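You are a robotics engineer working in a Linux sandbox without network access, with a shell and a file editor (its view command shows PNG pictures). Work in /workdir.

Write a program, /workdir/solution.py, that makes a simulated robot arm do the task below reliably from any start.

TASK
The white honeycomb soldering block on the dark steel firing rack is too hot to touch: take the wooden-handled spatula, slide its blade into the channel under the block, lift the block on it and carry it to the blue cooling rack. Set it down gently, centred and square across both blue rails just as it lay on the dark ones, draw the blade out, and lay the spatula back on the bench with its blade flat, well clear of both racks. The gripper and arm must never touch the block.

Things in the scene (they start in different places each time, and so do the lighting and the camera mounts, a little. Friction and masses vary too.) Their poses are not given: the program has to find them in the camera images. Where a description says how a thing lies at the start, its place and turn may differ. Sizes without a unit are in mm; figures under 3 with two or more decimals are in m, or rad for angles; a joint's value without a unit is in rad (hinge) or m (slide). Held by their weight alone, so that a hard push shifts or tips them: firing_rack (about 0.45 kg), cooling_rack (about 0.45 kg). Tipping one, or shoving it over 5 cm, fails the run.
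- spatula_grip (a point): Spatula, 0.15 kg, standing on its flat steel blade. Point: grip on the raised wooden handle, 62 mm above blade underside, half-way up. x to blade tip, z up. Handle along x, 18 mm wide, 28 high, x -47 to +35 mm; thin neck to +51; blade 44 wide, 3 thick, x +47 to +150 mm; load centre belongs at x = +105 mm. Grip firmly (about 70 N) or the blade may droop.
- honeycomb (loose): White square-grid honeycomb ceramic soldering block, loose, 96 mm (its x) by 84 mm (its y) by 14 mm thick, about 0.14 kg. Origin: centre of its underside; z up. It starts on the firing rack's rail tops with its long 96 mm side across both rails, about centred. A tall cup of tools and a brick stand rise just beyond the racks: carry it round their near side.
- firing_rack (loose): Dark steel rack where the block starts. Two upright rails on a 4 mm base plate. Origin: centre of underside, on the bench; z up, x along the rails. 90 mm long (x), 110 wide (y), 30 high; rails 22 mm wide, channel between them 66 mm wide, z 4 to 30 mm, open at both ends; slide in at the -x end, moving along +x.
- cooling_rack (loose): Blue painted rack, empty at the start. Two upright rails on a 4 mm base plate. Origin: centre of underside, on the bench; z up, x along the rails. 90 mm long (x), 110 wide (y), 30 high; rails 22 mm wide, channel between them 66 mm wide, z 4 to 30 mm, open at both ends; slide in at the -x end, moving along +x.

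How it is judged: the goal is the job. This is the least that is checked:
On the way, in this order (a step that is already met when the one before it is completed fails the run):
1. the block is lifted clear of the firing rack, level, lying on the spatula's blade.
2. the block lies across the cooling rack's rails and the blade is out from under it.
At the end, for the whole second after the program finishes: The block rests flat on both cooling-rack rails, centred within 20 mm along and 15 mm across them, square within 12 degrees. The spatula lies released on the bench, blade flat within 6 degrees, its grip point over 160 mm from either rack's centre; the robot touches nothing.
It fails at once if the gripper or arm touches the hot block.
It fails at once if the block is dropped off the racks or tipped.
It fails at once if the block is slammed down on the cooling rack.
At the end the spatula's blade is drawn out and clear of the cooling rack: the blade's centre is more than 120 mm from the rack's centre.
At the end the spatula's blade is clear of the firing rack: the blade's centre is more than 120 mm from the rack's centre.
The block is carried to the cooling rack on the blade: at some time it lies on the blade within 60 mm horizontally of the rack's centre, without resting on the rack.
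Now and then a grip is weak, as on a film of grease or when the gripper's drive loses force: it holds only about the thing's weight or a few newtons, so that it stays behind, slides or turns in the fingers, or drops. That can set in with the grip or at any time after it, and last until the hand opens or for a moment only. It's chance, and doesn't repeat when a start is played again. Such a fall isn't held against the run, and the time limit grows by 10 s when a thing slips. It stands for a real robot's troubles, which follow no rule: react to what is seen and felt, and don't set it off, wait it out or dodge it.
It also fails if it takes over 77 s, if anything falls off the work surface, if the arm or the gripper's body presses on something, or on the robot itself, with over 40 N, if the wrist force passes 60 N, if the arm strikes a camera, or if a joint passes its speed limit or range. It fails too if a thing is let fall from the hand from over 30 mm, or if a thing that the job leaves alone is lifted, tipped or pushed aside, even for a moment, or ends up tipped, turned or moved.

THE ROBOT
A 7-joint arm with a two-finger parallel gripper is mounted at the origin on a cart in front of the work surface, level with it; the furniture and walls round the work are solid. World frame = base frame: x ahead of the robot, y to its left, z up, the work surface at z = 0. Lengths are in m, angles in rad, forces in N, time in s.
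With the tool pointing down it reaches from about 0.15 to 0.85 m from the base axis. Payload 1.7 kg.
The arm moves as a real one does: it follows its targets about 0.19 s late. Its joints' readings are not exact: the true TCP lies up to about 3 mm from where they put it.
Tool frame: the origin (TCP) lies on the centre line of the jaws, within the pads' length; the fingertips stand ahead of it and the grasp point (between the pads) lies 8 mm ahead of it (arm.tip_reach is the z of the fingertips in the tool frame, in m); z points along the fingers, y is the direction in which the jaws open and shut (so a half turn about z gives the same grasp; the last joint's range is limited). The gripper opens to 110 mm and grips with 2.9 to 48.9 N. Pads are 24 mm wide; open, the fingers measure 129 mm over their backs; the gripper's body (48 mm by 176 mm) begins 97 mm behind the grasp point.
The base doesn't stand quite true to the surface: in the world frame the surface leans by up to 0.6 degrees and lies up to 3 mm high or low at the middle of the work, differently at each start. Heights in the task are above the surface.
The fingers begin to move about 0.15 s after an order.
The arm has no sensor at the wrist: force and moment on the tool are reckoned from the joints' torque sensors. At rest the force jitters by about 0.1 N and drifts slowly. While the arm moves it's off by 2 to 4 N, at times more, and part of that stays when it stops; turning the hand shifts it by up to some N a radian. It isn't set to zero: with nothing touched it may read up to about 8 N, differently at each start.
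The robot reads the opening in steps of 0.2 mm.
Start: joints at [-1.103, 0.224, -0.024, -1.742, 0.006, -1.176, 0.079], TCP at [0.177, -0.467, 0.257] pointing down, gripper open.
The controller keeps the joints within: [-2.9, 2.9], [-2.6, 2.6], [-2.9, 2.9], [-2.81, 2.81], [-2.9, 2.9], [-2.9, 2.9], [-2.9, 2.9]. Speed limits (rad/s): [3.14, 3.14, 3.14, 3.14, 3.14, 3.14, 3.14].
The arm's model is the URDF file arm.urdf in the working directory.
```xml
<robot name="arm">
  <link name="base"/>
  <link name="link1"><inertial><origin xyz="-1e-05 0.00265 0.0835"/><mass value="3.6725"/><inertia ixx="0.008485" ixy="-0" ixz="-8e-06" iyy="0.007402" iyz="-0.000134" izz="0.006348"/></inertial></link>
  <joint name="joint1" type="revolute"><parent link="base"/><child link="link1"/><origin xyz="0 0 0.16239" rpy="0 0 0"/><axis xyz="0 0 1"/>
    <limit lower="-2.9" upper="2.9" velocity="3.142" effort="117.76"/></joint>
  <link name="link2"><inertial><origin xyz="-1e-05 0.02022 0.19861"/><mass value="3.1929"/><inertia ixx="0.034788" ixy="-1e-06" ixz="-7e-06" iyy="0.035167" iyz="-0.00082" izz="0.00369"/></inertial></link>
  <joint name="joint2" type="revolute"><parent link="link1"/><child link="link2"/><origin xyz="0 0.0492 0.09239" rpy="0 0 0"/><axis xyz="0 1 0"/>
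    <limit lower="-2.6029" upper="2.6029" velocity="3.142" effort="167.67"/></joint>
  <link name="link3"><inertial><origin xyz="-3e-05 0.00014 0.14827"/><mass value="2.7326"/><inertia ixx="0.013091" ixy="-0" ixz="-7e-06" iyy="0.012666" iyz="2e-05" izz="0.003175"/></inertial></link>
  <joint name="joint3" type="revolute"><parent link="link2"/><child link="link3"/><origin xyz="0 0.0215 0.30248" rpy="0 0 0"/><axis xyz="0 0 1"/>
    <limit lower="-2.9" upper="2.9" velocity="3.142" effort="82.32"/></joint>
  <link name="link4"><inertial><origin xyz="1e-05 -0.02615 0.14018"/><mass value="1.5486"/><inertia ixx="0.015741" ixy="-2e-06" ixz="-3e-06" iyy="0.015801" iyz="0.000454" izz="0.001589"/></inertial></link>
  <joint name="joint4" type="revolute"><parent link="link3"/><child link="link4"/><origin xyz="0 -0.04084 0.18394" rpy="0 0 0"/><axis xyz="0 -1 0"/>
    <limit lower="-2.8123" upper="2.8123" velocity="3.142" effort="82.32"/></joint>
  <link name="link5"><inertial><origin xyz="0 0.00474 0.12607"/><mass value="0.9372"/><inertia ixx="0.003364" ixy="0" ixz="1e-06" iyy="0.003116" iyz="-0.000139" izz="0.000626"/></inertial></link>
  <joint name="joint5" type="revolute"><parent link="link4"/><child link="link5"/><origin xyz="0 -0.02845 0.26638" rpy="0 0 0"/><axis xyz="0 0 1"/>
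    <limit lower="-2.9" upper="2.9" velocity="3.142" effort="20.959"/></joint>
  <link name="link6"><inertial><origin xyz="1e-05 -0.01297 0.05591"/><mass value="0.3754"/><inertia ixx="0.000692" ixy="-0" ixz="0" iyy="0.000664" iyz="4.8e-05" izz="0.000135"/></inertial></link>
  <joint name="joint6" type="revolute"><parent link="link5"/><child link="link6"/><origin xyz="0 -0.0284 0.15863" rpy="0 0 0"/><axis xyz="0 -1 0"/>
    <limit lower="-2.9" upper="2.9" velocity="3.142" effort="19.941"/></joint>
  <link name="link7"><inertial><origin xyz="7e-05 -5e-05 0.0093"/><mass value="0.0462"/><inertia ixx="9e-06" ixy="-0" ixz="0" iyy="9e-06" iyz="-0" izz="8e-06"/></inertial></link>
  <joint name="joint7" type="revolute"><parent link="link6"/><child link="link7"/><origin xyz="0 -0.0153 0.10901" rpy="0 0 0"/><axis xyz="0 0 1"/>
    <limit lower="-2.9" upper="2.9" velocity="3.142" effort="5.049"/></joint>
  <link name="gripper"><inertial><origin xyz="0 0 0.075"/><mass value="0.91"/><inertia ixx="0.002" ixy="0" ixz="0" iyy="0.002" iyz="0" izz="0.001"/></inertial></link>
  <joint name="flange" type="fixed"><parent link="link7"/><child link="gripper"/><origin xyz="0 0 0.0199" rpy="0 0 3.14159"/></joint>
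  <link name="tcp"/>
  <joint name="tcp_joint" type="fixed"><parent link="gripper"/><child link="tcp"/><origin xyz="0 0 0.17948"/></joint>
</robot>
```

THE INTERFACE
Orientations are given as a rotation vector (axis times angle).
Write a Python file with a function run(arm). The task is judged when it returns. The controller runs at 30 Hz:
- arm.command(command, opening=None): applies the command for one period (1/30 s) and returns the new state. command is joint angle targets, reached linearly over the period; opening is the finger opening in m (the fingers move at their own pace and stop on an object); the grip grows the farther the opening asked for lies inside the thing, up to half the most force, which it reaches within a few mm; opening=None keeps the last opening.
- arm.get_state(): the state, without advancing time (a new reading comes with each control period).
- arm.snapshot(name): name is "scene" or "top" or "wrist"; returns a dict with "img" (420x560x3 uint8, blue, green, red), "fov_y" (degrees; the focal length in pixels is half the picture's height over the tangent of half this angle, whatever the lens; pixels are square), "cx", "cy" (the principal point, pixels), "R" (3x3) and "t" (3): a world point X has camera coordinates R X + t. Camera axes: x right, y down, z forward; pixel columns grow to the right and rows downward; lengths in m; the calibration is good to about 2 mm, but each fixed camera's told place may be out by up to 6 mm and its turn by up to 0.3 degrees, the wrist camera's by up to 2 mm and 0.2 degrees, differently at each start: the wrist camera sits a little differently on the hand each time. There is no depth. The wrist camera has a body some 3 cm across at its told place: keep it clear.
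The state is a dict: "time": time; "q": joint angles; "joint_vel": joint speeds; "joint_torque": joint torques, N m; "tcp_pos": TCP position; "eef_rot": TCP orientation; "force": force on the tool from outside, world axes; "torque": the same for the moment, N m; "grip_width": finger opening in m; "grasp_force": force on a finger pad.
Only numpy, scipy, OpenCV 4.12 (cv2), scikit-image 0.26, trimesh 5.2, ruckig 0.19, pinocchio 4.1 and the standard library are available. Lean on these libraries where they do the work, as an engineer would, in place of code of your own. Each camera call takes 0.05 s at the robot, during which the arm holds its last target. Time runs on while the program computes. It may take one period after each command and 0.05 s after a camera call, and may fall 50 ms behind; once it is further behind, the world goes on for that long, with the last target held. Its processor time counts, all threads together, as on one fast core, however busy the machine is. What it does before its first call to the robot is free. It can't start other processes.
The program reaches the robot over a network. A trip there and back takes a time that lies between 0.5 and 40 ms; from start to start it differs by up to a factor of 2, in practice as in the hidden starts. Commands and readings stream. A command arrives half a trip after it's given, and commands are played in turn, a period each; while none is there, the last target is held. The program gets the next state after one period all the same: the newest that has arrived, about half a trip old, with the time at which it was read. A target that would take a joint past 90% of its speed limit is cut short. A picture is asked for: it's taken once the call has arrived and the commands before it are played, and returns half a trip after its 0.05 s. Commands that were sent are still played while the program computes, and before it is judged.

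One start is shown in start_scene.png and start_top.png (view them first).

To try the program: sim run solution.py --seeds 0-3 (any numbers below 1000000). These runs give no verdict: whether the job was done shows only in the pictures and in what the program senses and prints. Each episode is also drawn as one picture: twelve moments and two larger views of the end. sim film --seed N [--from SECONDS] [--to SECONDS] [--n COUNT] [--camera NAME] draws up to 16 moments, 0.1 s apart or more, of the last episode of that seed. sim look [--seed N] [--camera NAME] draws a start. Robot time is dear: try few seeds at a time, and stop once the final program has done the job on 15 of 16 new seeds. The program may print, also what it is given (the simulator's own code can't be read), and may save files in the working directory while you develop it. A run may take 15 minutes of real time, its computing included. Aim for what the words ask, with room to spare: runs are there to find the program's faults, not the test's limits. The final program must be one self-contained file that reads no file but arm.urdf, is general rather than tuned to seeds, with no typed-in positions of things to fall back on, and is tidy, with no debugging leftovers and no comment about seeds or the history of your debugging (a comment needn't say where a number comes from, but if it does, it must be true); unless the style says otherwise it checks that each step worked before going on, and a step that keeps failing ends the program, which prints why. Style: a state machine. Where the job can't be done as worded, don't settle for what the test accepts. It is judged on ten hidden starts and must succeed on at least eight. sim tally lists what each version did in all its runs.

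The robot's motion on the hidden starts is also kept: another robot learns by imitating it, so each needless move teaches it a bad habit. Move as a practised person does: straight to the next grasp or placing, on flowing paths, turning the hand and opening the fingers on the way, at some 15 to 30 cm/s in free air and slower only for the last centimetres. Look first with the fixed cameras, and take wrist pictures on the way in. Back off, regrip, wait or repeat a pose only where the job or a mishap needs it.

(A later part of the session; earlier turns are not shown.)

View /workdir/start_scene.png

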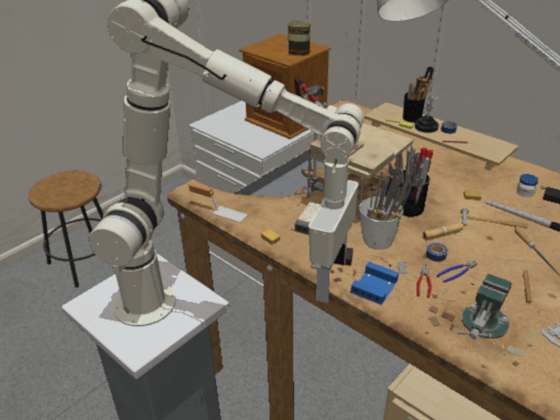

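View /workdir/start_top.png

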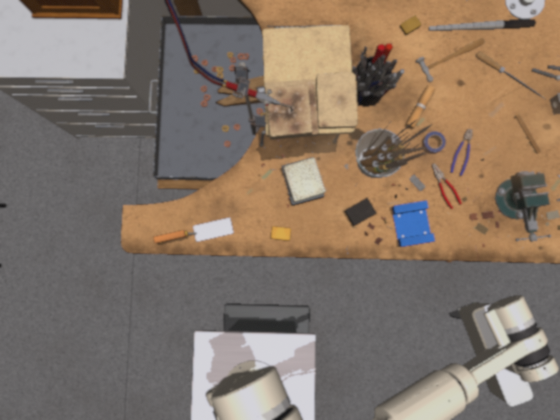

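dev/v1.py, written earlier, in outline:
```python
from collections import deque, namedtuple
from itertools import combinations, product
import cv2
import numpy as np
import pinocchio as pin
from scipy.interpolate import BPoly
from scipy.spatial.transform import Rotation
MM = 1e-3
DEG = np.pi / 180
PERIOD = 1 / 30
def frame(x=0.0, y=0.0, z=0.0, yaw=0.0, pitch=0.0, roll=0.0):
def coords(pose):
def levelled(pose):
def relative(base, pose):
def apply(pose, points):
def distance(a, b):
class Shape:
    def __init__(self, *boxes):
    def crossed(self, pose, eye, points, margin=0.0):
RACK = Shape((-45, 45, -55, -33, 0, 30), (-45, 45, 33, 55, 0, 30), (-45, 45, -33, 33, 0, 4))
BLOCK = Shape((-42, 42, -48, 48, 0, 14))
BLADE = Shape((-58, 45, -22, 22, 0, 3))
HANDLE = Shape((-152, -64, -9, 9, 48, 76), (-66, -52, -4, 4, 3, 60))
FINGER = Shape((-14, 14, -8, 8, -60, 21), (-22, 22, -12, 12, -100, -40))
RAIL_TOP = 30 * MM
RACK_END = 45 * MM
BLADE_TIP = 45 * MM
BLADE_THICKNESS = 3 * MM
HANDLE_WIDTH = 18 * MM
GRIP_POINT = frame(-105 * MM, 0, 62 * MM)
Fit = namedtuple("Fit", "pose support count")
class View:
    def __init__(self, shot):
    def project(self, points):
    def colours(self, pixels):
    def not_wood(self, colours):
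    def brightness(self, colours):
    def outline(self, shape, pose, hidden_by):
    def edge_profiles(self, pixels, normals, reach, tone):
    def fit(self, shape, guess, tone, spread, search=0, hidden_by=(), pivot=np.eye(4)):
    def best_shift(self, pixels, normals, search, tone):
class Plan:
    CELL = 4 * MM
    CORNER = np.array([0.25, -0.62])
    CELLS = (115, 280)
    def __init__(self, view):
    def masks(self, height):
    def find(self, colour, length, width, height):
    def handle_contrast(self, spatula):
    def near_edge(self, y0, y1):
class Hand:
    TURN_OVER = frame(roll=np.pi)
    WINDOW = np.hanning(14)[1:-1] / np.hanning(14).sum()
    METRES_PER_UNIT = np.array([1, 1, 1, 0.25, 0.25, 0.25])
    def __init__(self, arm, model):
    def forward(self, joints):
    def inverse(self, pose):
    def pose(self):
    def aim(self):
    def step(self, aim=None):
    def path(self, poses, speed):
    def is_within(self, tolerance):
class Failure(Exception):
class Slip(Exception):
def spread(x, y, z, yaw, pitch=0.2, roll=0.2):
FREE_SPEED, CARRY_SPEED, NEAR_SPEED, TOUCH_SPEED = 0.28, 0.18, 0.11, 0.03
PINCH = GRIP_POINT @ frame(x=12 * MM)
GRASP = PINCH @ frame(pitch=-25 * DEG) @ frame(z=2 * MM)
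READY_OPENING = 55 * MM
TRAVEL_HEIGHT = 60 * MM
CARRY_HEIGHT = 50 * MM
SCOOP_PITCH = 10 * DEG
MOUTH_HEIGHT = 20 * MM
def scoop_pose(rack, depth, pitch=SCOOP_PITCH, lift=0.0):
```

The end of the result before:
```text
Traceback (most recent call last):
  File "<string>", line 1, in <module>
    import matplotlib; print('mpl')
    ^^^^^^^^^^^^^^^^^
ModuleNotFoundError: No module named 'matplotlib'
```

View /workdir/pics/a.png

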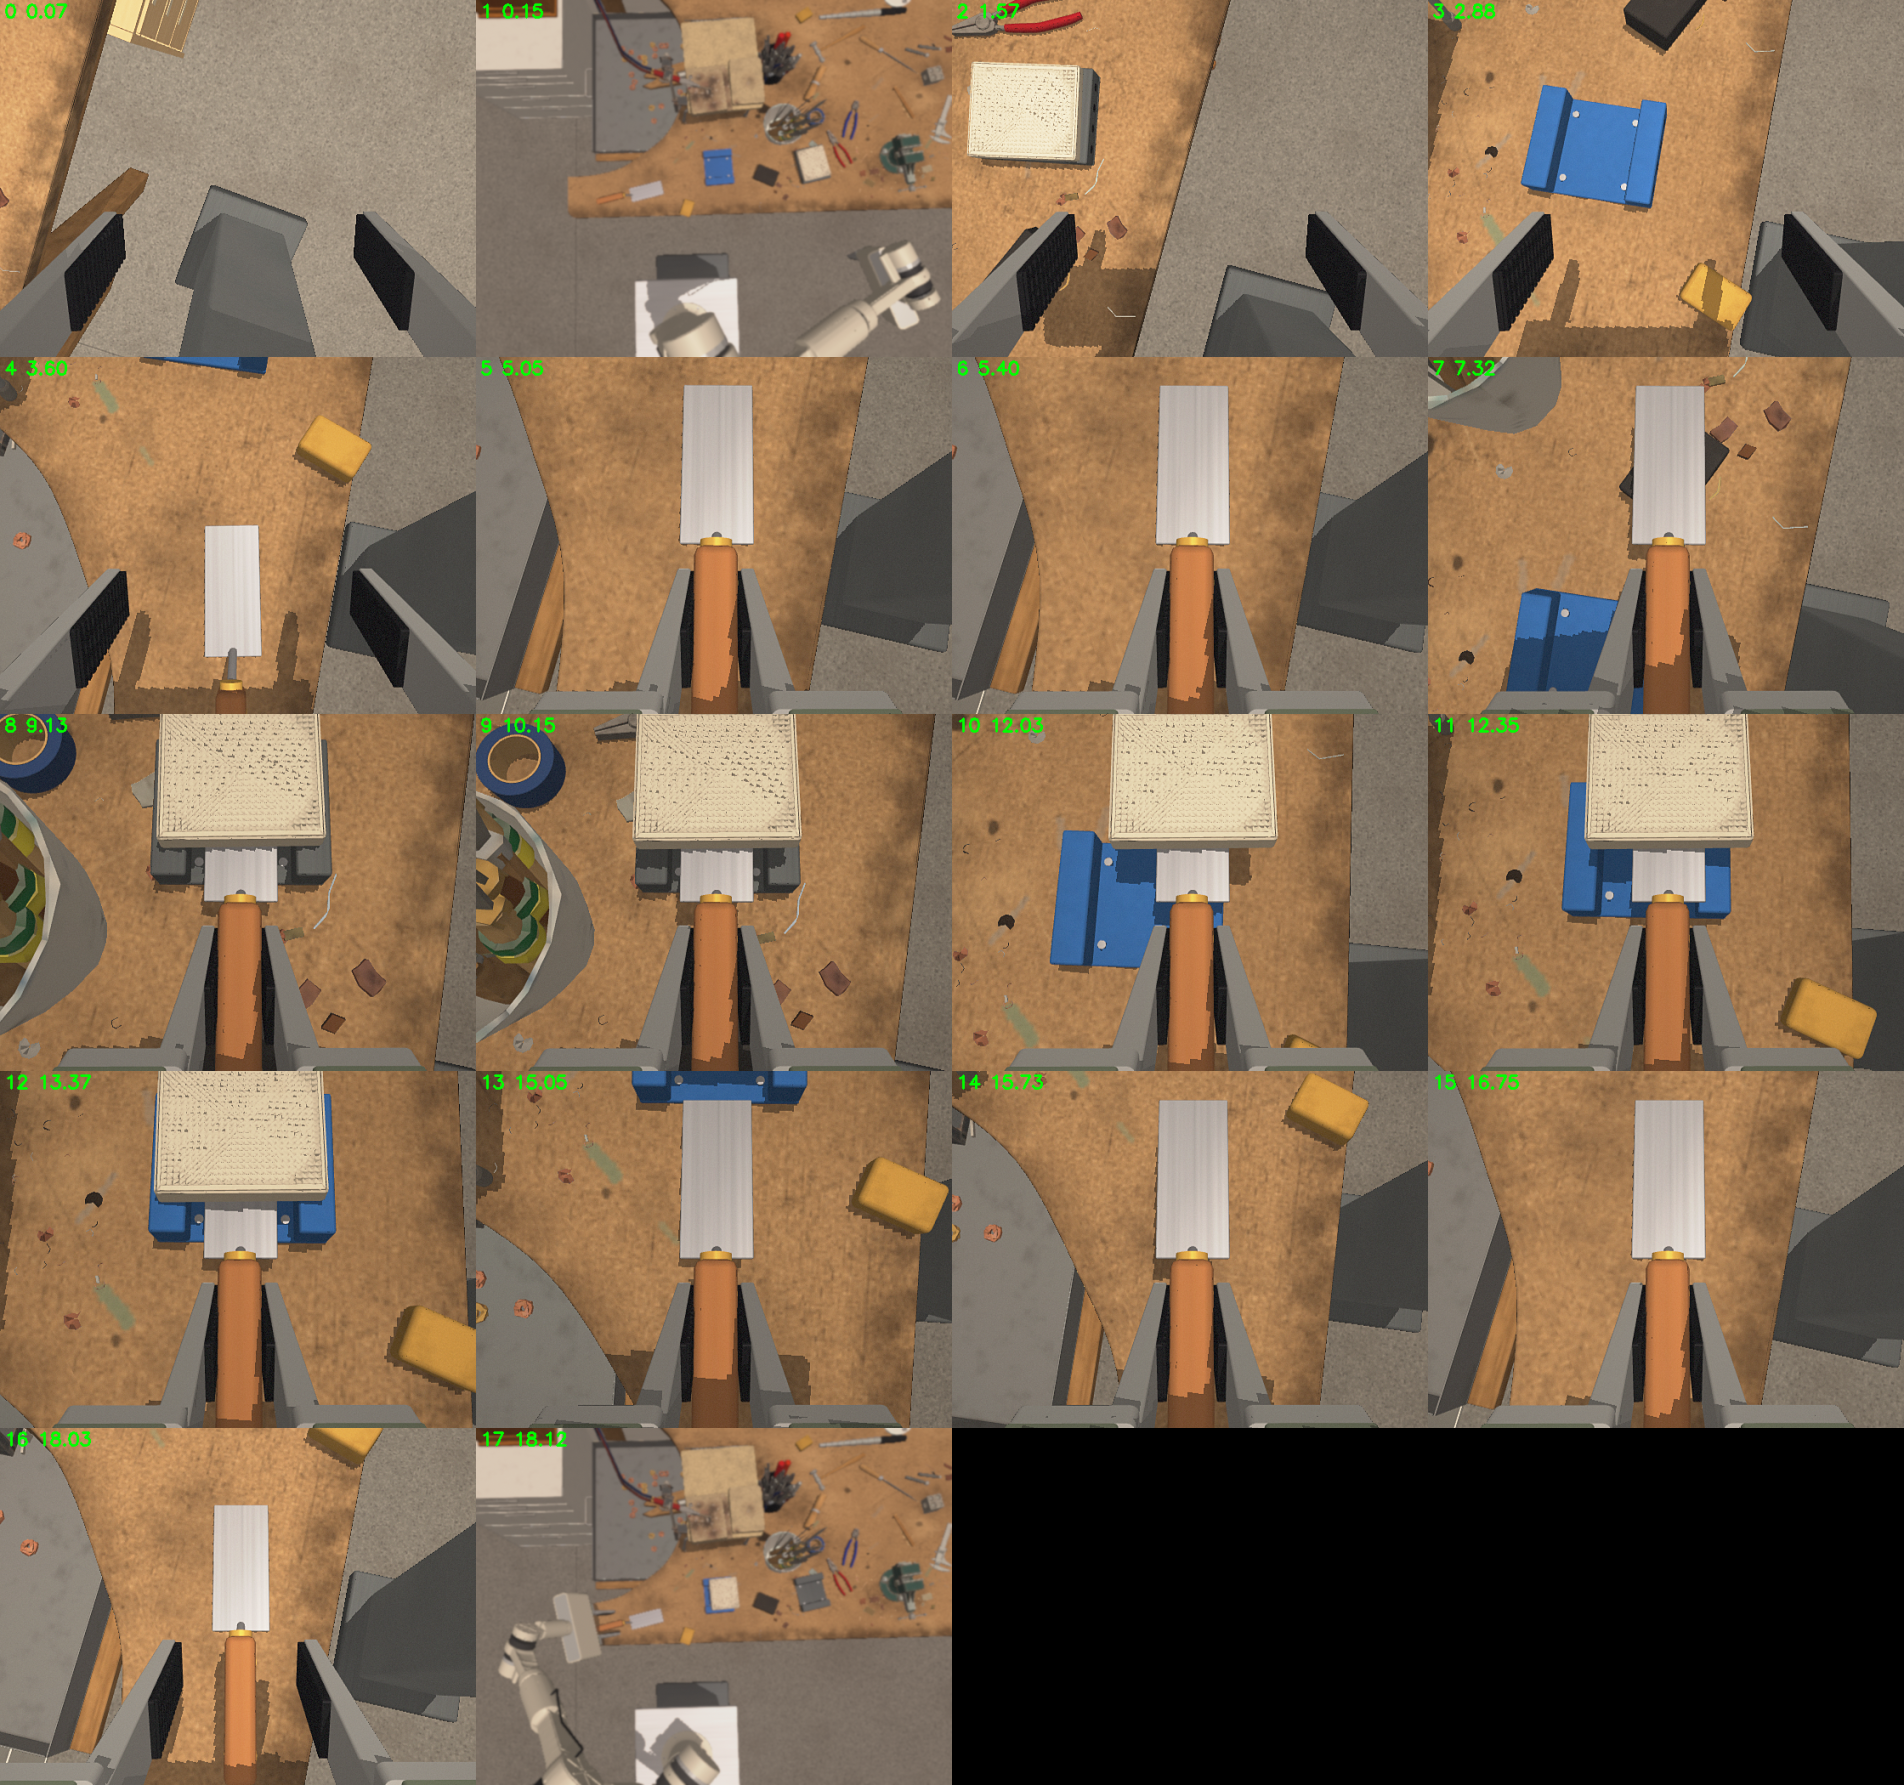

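```bash
cd /workdir; cat > dev/t2.py <<'E'
import sys; sys.path.insert(0,'dev')
from v1 import *
import pickle
np.set_printoptions(precision=2,suppress=True,linewidth=170)
log,p=pickle.load(open('data/r_979286866.pkl','rb'))
def over(v,items,box,s=6):
    x0,y0,w,h=box; im=cv2.resize(v.image[y0:y0+h,x0:x0+w],None,fx=s,fy=s,interpolation=cv2.INTER_NEAREST)
    for sh,po,hid,col in items:
        pts,n=v.outline(sh,po,hid)
        for u in v.project(apply(po,pts)): cv2.circle(im,tuple(np.int32((u-[x0,y0]+.5)*s)),2,col,-1)
    return im
v=View(p[2]); a=frame(.4954,-.4073,.0311,-77.36*DEG); b=frame(.505,-.4045,.0275,-77.13*DEG)
i1=over(v,[(BLOCK,a,[],(0,0,255)),(BLOCK,b,[],(255,0,0)),(RACK,frame(.5034,-.407,-.0025,-78.23*DEG),[(BLOCK,b)],(0,255,0))],(5,60,190,150),8)
v=View(p[8]); i2=over(v,[],(160,80,253,160),6)
cv2.imwrite('pics/a.png',np.vstack([i1[:,:1518],i2]))
for s in log:
    if 4.0<s['time']<10.2 : print(round(s['time'],2),s['tcp_pos']*1000,s['force'],s['joint_torque'][4:],round(s['grasp_force'],1),round(s['grip_width']*1000,1))
E
python3 dev/t2.py | awk 'NR<40 || NR%3==0'
```

View /workdir/pics/a.png

```text
4.03 [416.29 186.44 124.01] [1.42 4.19 1.7 ] [-1.4  -0.13 -0.58] 0.0 55.2
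4.07 [415.78 189.34 120.12] [1.08 4.15 3.56] [-1.86 -0.09 -0.45] 0.0 55.0
4.1 [415.28 192.37 115.68] [1.89 5.79 3.05] [-2.17 -0.22 -0.75] 0.0 55.0
4.13 [414.76 195.25 110.77] [1.76 4.89 4.23] [-2.05 -0.29 -0.47] 0.0 55.0
4.17 [414.11 197.86 105.49] [-0.17  5.62  4.08] [-2.09 -0.34 -0.4 ] 0.0 55.0
4.2 [413.4  200.01 100.  ] [2.4  4.75 4.23] [-2.04 -0.37 -0.58] 0.0 55.0
4.23 [412.66 201.83  94.47] [0.7  6.46 3.75] [-2.22 -0.45 -0.7 ] 0.0 55.0
4.27 [411.97 203.28  89.09] [2.23 5.33 1.57] [-2.01 -0.53 -0.77] 0.0 55.0
4.3 [411.4  204.32  84.  ] [1.7  6.16 2.5 ] [-2.07 -0.57 -0.76] 0.0 55.0
4.33 [410.95 205.15  79.38] [1.38 4.99 4.07] [-2.05 -0.58 -0.46] 0.0 55.0
4.37 [410.63 205.68  75.31] [1.93 4.51 1.61] [-1.81 -0.56 -0.64] 0.0 55.0
4.4 [410.39 206.05  71.76] [2.01 4.22 2.56] [-1.86 -0.59 -0.51] 0.0 55.0
4.43 [410.25 206.34  68.83] [0.93 4.77 2.63] [-1.93 -0.55 -0.49] 0.0 55.0
4.47 [410.17 206.51  66.51] [1.26 4.24 3.24] [-1.84 -0.53 -0.46] 0.0 55.0
4.5 [410.14 206.64  64.73] [1.43 4.   3.09] [-1.87 -0.52 -0.46] 0.0 55.0
4.53 [410.24 206.74  63.43] [0.95 4.11 2.56] [-1.77 -0.55 -0.49] 0.0 55.0
4.57 [410.27 206.89  62.53] [-0.1   4.19  3.88] [-1.86 -0.52 -0.24] 0.0 55.0
4.6 [410.35 207.    61.92] [1.06 4.19 2.54] [-1.77 -0.5  -0.48] 0.0 54.4
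4.63 [410.47 207.1   61.57] [-0.08  4.97  1.94] [-1.83 -0.47 -0.55] 0.0 51.4
4.67 [410.52 207.21  61.37] [0.04 4.8  2.18] [-1.77 -0.49 -0.47] 0.0 47.3
4.7 [410.59 207.27  61.26] [-0.32  4.31  1.97] [-1.72 -0.44 -0.45] 0.0 42.7
4.73 [410.6  207.37  61.15] [-0.32  4.36  1.43] [-1.69 -0.46 -0.4 ] 0.0 37.5
4.77 [410.66 207.42  61.12] [-0.71  4.77  1.55] [-1.76 -0.41 -0.47] 0.0 32.3
4.8 [410.67 207.42  61.06] [-0.83  4.71  1.83] [-1.73 -0.42 -0.46] 0.0 27.0
4.83 [410.64 207.43  61.01] [-0.78  4.68  1.92] [-1.74 -0.45 -0.48] 0.0 21.7
4.87 [410.61 207.35  60.97] [0.01 4.64 3.14] [-1.82 -0.43 -0.49] 24.4 17.9
4.9 [410.64 207.41  60.95] [-1.16  5.2   3.17] [-1.64 -0.4  -0.55] 24.3 17.9
4.93 [410.65 207.46  60.96] [-0.88  5.17  3.29] [-1.64 -0.38 -0.5 ] 24.3 17.9
4.97 [410.66 207.42  60.93] [-0.83  5.58  3.86] [-1.68 -0.4  -0.51] 24.3 17.9
5.08 [410.63 207.46  60.91] [-0.8   6.05  4.99] [-1.65 -0.32 -0.5 ] 24.3 17.9
5.12 [410.62 207.48  60.88] [-1.08  6.09  5.42] [-1.61 -0.31 -0.53] 24.3 17.9
5.15 [410.63 207.5   60.87] [-1.04  5.99  5.78] [-1.52 -0.23 -0.48] 24.3 17.9
5.18 [410.62 207.52  60.89] [-1.13  6.22  5.99] [-1.53 -0.31 -0.57] 24.3 17.9
5.22 [410.63 207.49  60.87] [-1.01  6.    5.9 ] [-1.49 -0.35 -0.56] 24.3 17.9
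5.25 [410.59 207.52  60.87] [-1.06  5.93  5.81] [-1.41 -0.43 -0.58] 24.3 17.9
5.28 [410.6  207.5   60.87] [-1.1   5.96  5.86] [-1.25 -0.71 -0.63] 24.3 17.9
5.32 [410.58 207.44  60.89] [-0.15  6.14  4.77] [-1.04 -1.06 -0.68] 24.3 17.9
5.43 [409.3  206.35  63.64] [2.26 7.12 0.83] [-1.7  -1.37 -1.19] 24.3 17.9
5.47 [409.21 206.13  65.51] [1.38 5.08 1.54] [-1.41 -1.14 -0.82] 24.3 17.9
5.57 [409.91 206.75  70.86] [-0.24  5.59  1.16] [-1.31 -1.65 -0.63] 24.3 17.9
5.67 [410.01 206.36  79.87] [ 0.08  6.42 -0.43] [-1.45 -1.41 -0.91] 24.3 17.9
5.77 [411.49 202.35  92.58] [-0.13  6.62  1.68] [-1.58 -1.3  -0.72] 24.3 17.9
5.87 [414.19 189.64 104.95] [ 2.13  7.38 -0.48] [-2.01 -1.19 -1.11] 24.3 17.9
5.97 [416.31 167.63 114.01] [0.73 5.51 1.19] [-2.21 -0.33 -0.78] 24.3 17.9
6.07 [419.38 142.09 119.92] [0.13 5.95 1.37] [-2.29 -0.28 -0.79] 24.3 17.9
6.17 [422.54 115.26 123.99] [0.16 5.99 1.89] [-2.37 -0.28 -0.83] 24.3 17.9
6.27 [425.82  88.1  127.04] [0.43 5.43 1.72] [-2.28 -0.16 -0.73] 24.3 17.9
6.37 [429.01  60.8  129.38] [-0.93  7.06  0.99] [-2.37 -0.05 -0.89] 24.3 17.9
6.47 [432.24  33.53 131.36] [1.5  4.24 4.14] [-2.24  0.18 -0.63] 24.3 17.9
6.57 [435.53   6.16 133.04] [2.41 5.68 1.07] [-1.84  0.08 -1.07] 24.3 17.9
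6.67 [439.03 -21.35 134.61] [-0.46  4.29  1.16] [-1.14  0.25 -0.63] 24.3 17.9
6.77 [441.41 -48.78 135.38] [0.73 3.94 0.82] [-1.13  0.33 -0.63] 24.3 17.9
6.87 [443.98 -76.12 136.19] [-0.23  6.2   2.26] [-1.46  0.71 -0.88] 24.3 17.9
6.97 [ 447.53 -103.32  137.88] [2.49 6.73 0.65] [-1.49  0.47 -1.24] 24.3 17.9
7.07 [ 450.78 -130.55  138.86] [1.93 5.68 1.09] [-1.34  0.65 -1.04] 24.3 17.9
7.17 [ 453.99 -156.95  139.24] [0.81 5.18 0.89] [-1.32  0.82 -0.94] 24.3 17.9
7.35 [ 458.63 -193.42  134.62] [-0.03  4.75  3.51] [-1.21  1.24 -0.7 ] 24.3 17.9
7.45 [ 459.49 -202.32  130.01] [0.8  7.61 2.39] [-1.69  1.4  -1.22] 24.3 17.9
7.55 [ 460.93 -207.63  125.03] [-1.16  4.67  2.  ] [-1.95  1.15 -0.53] 24.3 17.9
7.65 [ 462.56 -214.56  118.85] [0.72 6.19 2.  ] [-2.1   1.11 -0.88] 24.3 17.9
7.75 [ 464.19 -223.17  113.63] [2.42 5.09 1.4 ] [-1.99  0.93 -0.94] 24.3 17.9
7.85 [ 466.24 -232.94  110.45] [1.   5.63 0.31] [-1.9   0.88 -0.94] 24.3 17.9
7.95 [ 468.47 -243.38  108.46] [1.01 6.41 1.28] [-1.26  1.03 -1.02] 24.3 17.9
8.05 [ 470.54 -253.61  106.59] [0.85 5.35 3.09] [-1.17  1.33 -0.82] 24.3 17.9
8.15 [ 472.53 -263.71  104.69] [2.55 7.52 2.53] [-1.55  1.4  -1.32] 24.3 17.9
8.25 [ 474.62 -273.59  102.79] [0.73 6.14 2.24] [-2.01  1.36 -0.96] 24.3 17.9
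8.35 [ 476.4  -282.37  100.71] [1.3  4.98 1.71] [-2.24  1.22 -0.74] 24.3 17.9
8.45 [ 478.22 -289.55   98.82] [ 1.12  6.85 -0.21] [-2.65  1.2  -0.94] 24.3 17.9
8.55 [ 479.51 -295.03   96.73] [0.93 5.46 1.32] [-2.34  1.26 -0.68] 24.3 17.9
8.65 [ 479.89 -299.99   94.47] [1.08 5.17 2.53] [-2.25  1.34 -0.57] 24.3 17.9
8.75 [ 480.49 -304.     92.2 ] [0.49 6.5  1.29] [-2.46  1.19 -0.71] 24.3 17.9
8.85 [ 481.18 -307.68   90.12] [-0.4   5.95  1.25] [-2.25  1.11 -0.53] 24.3 17.9
8.95 [ 481.73 -310.65   88.2 ] [1.53 5.2  1.37] [-1.9   0.83 -0.64] 24.3 17.9
9.05 [ 482.06 -312.51   86.7 ] [2.42 4.21 1.53] [-1.64  0.63 -0.54] 24.3 17.9
9.23 [ 482.48 -313.43   85.89] [0.93 3.12 0.15] [-1.69  0.5  -0.35] 24.3 17.9
9.33 [ 482.56 -313.32   85.88] [ 1.29  3.24 -1.47] [-1.76  0.33 -0.54] 24.3 17.9
9.43 [ 482.63 -313.13   85.83] [ 1.17  3.72 -1.23] [-1.63  0.13 -0.57] 24.3 17.9
9.53 [ 482.52 -312.88   86.  ] [ 1.38  4.08 -2.58] [-1.03 -0.58 -0.78] 24.3 17.9
9.63 [ 481.37 -312.51   87.32] [-0.04  6.18 -2.72] [-1.58 -0.07 -0.95] 24.4 17.9
9.73 [ 481.43 -312.51   90.11] [ 0.86  5.12 -0.22] [-1.37 -0.03 -0.74] 24.4 17.9
9.83 [ 481.96 -312.66   93.8 ] [-0.22  5.54  0.08] [-1.36  0.02 -0.66] 24.4 17.9
9.93 [ 482.   -312.73   98.67] [ 1.    5.12 -0.09] [-1.33  0.03 -0.74] 24.4 17.9
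10.03 [ 482.24 -312.86  105.45] [-0.07  5.73 -0.22] [-1.54  0.15 -0.73] 24.4 17.9
```

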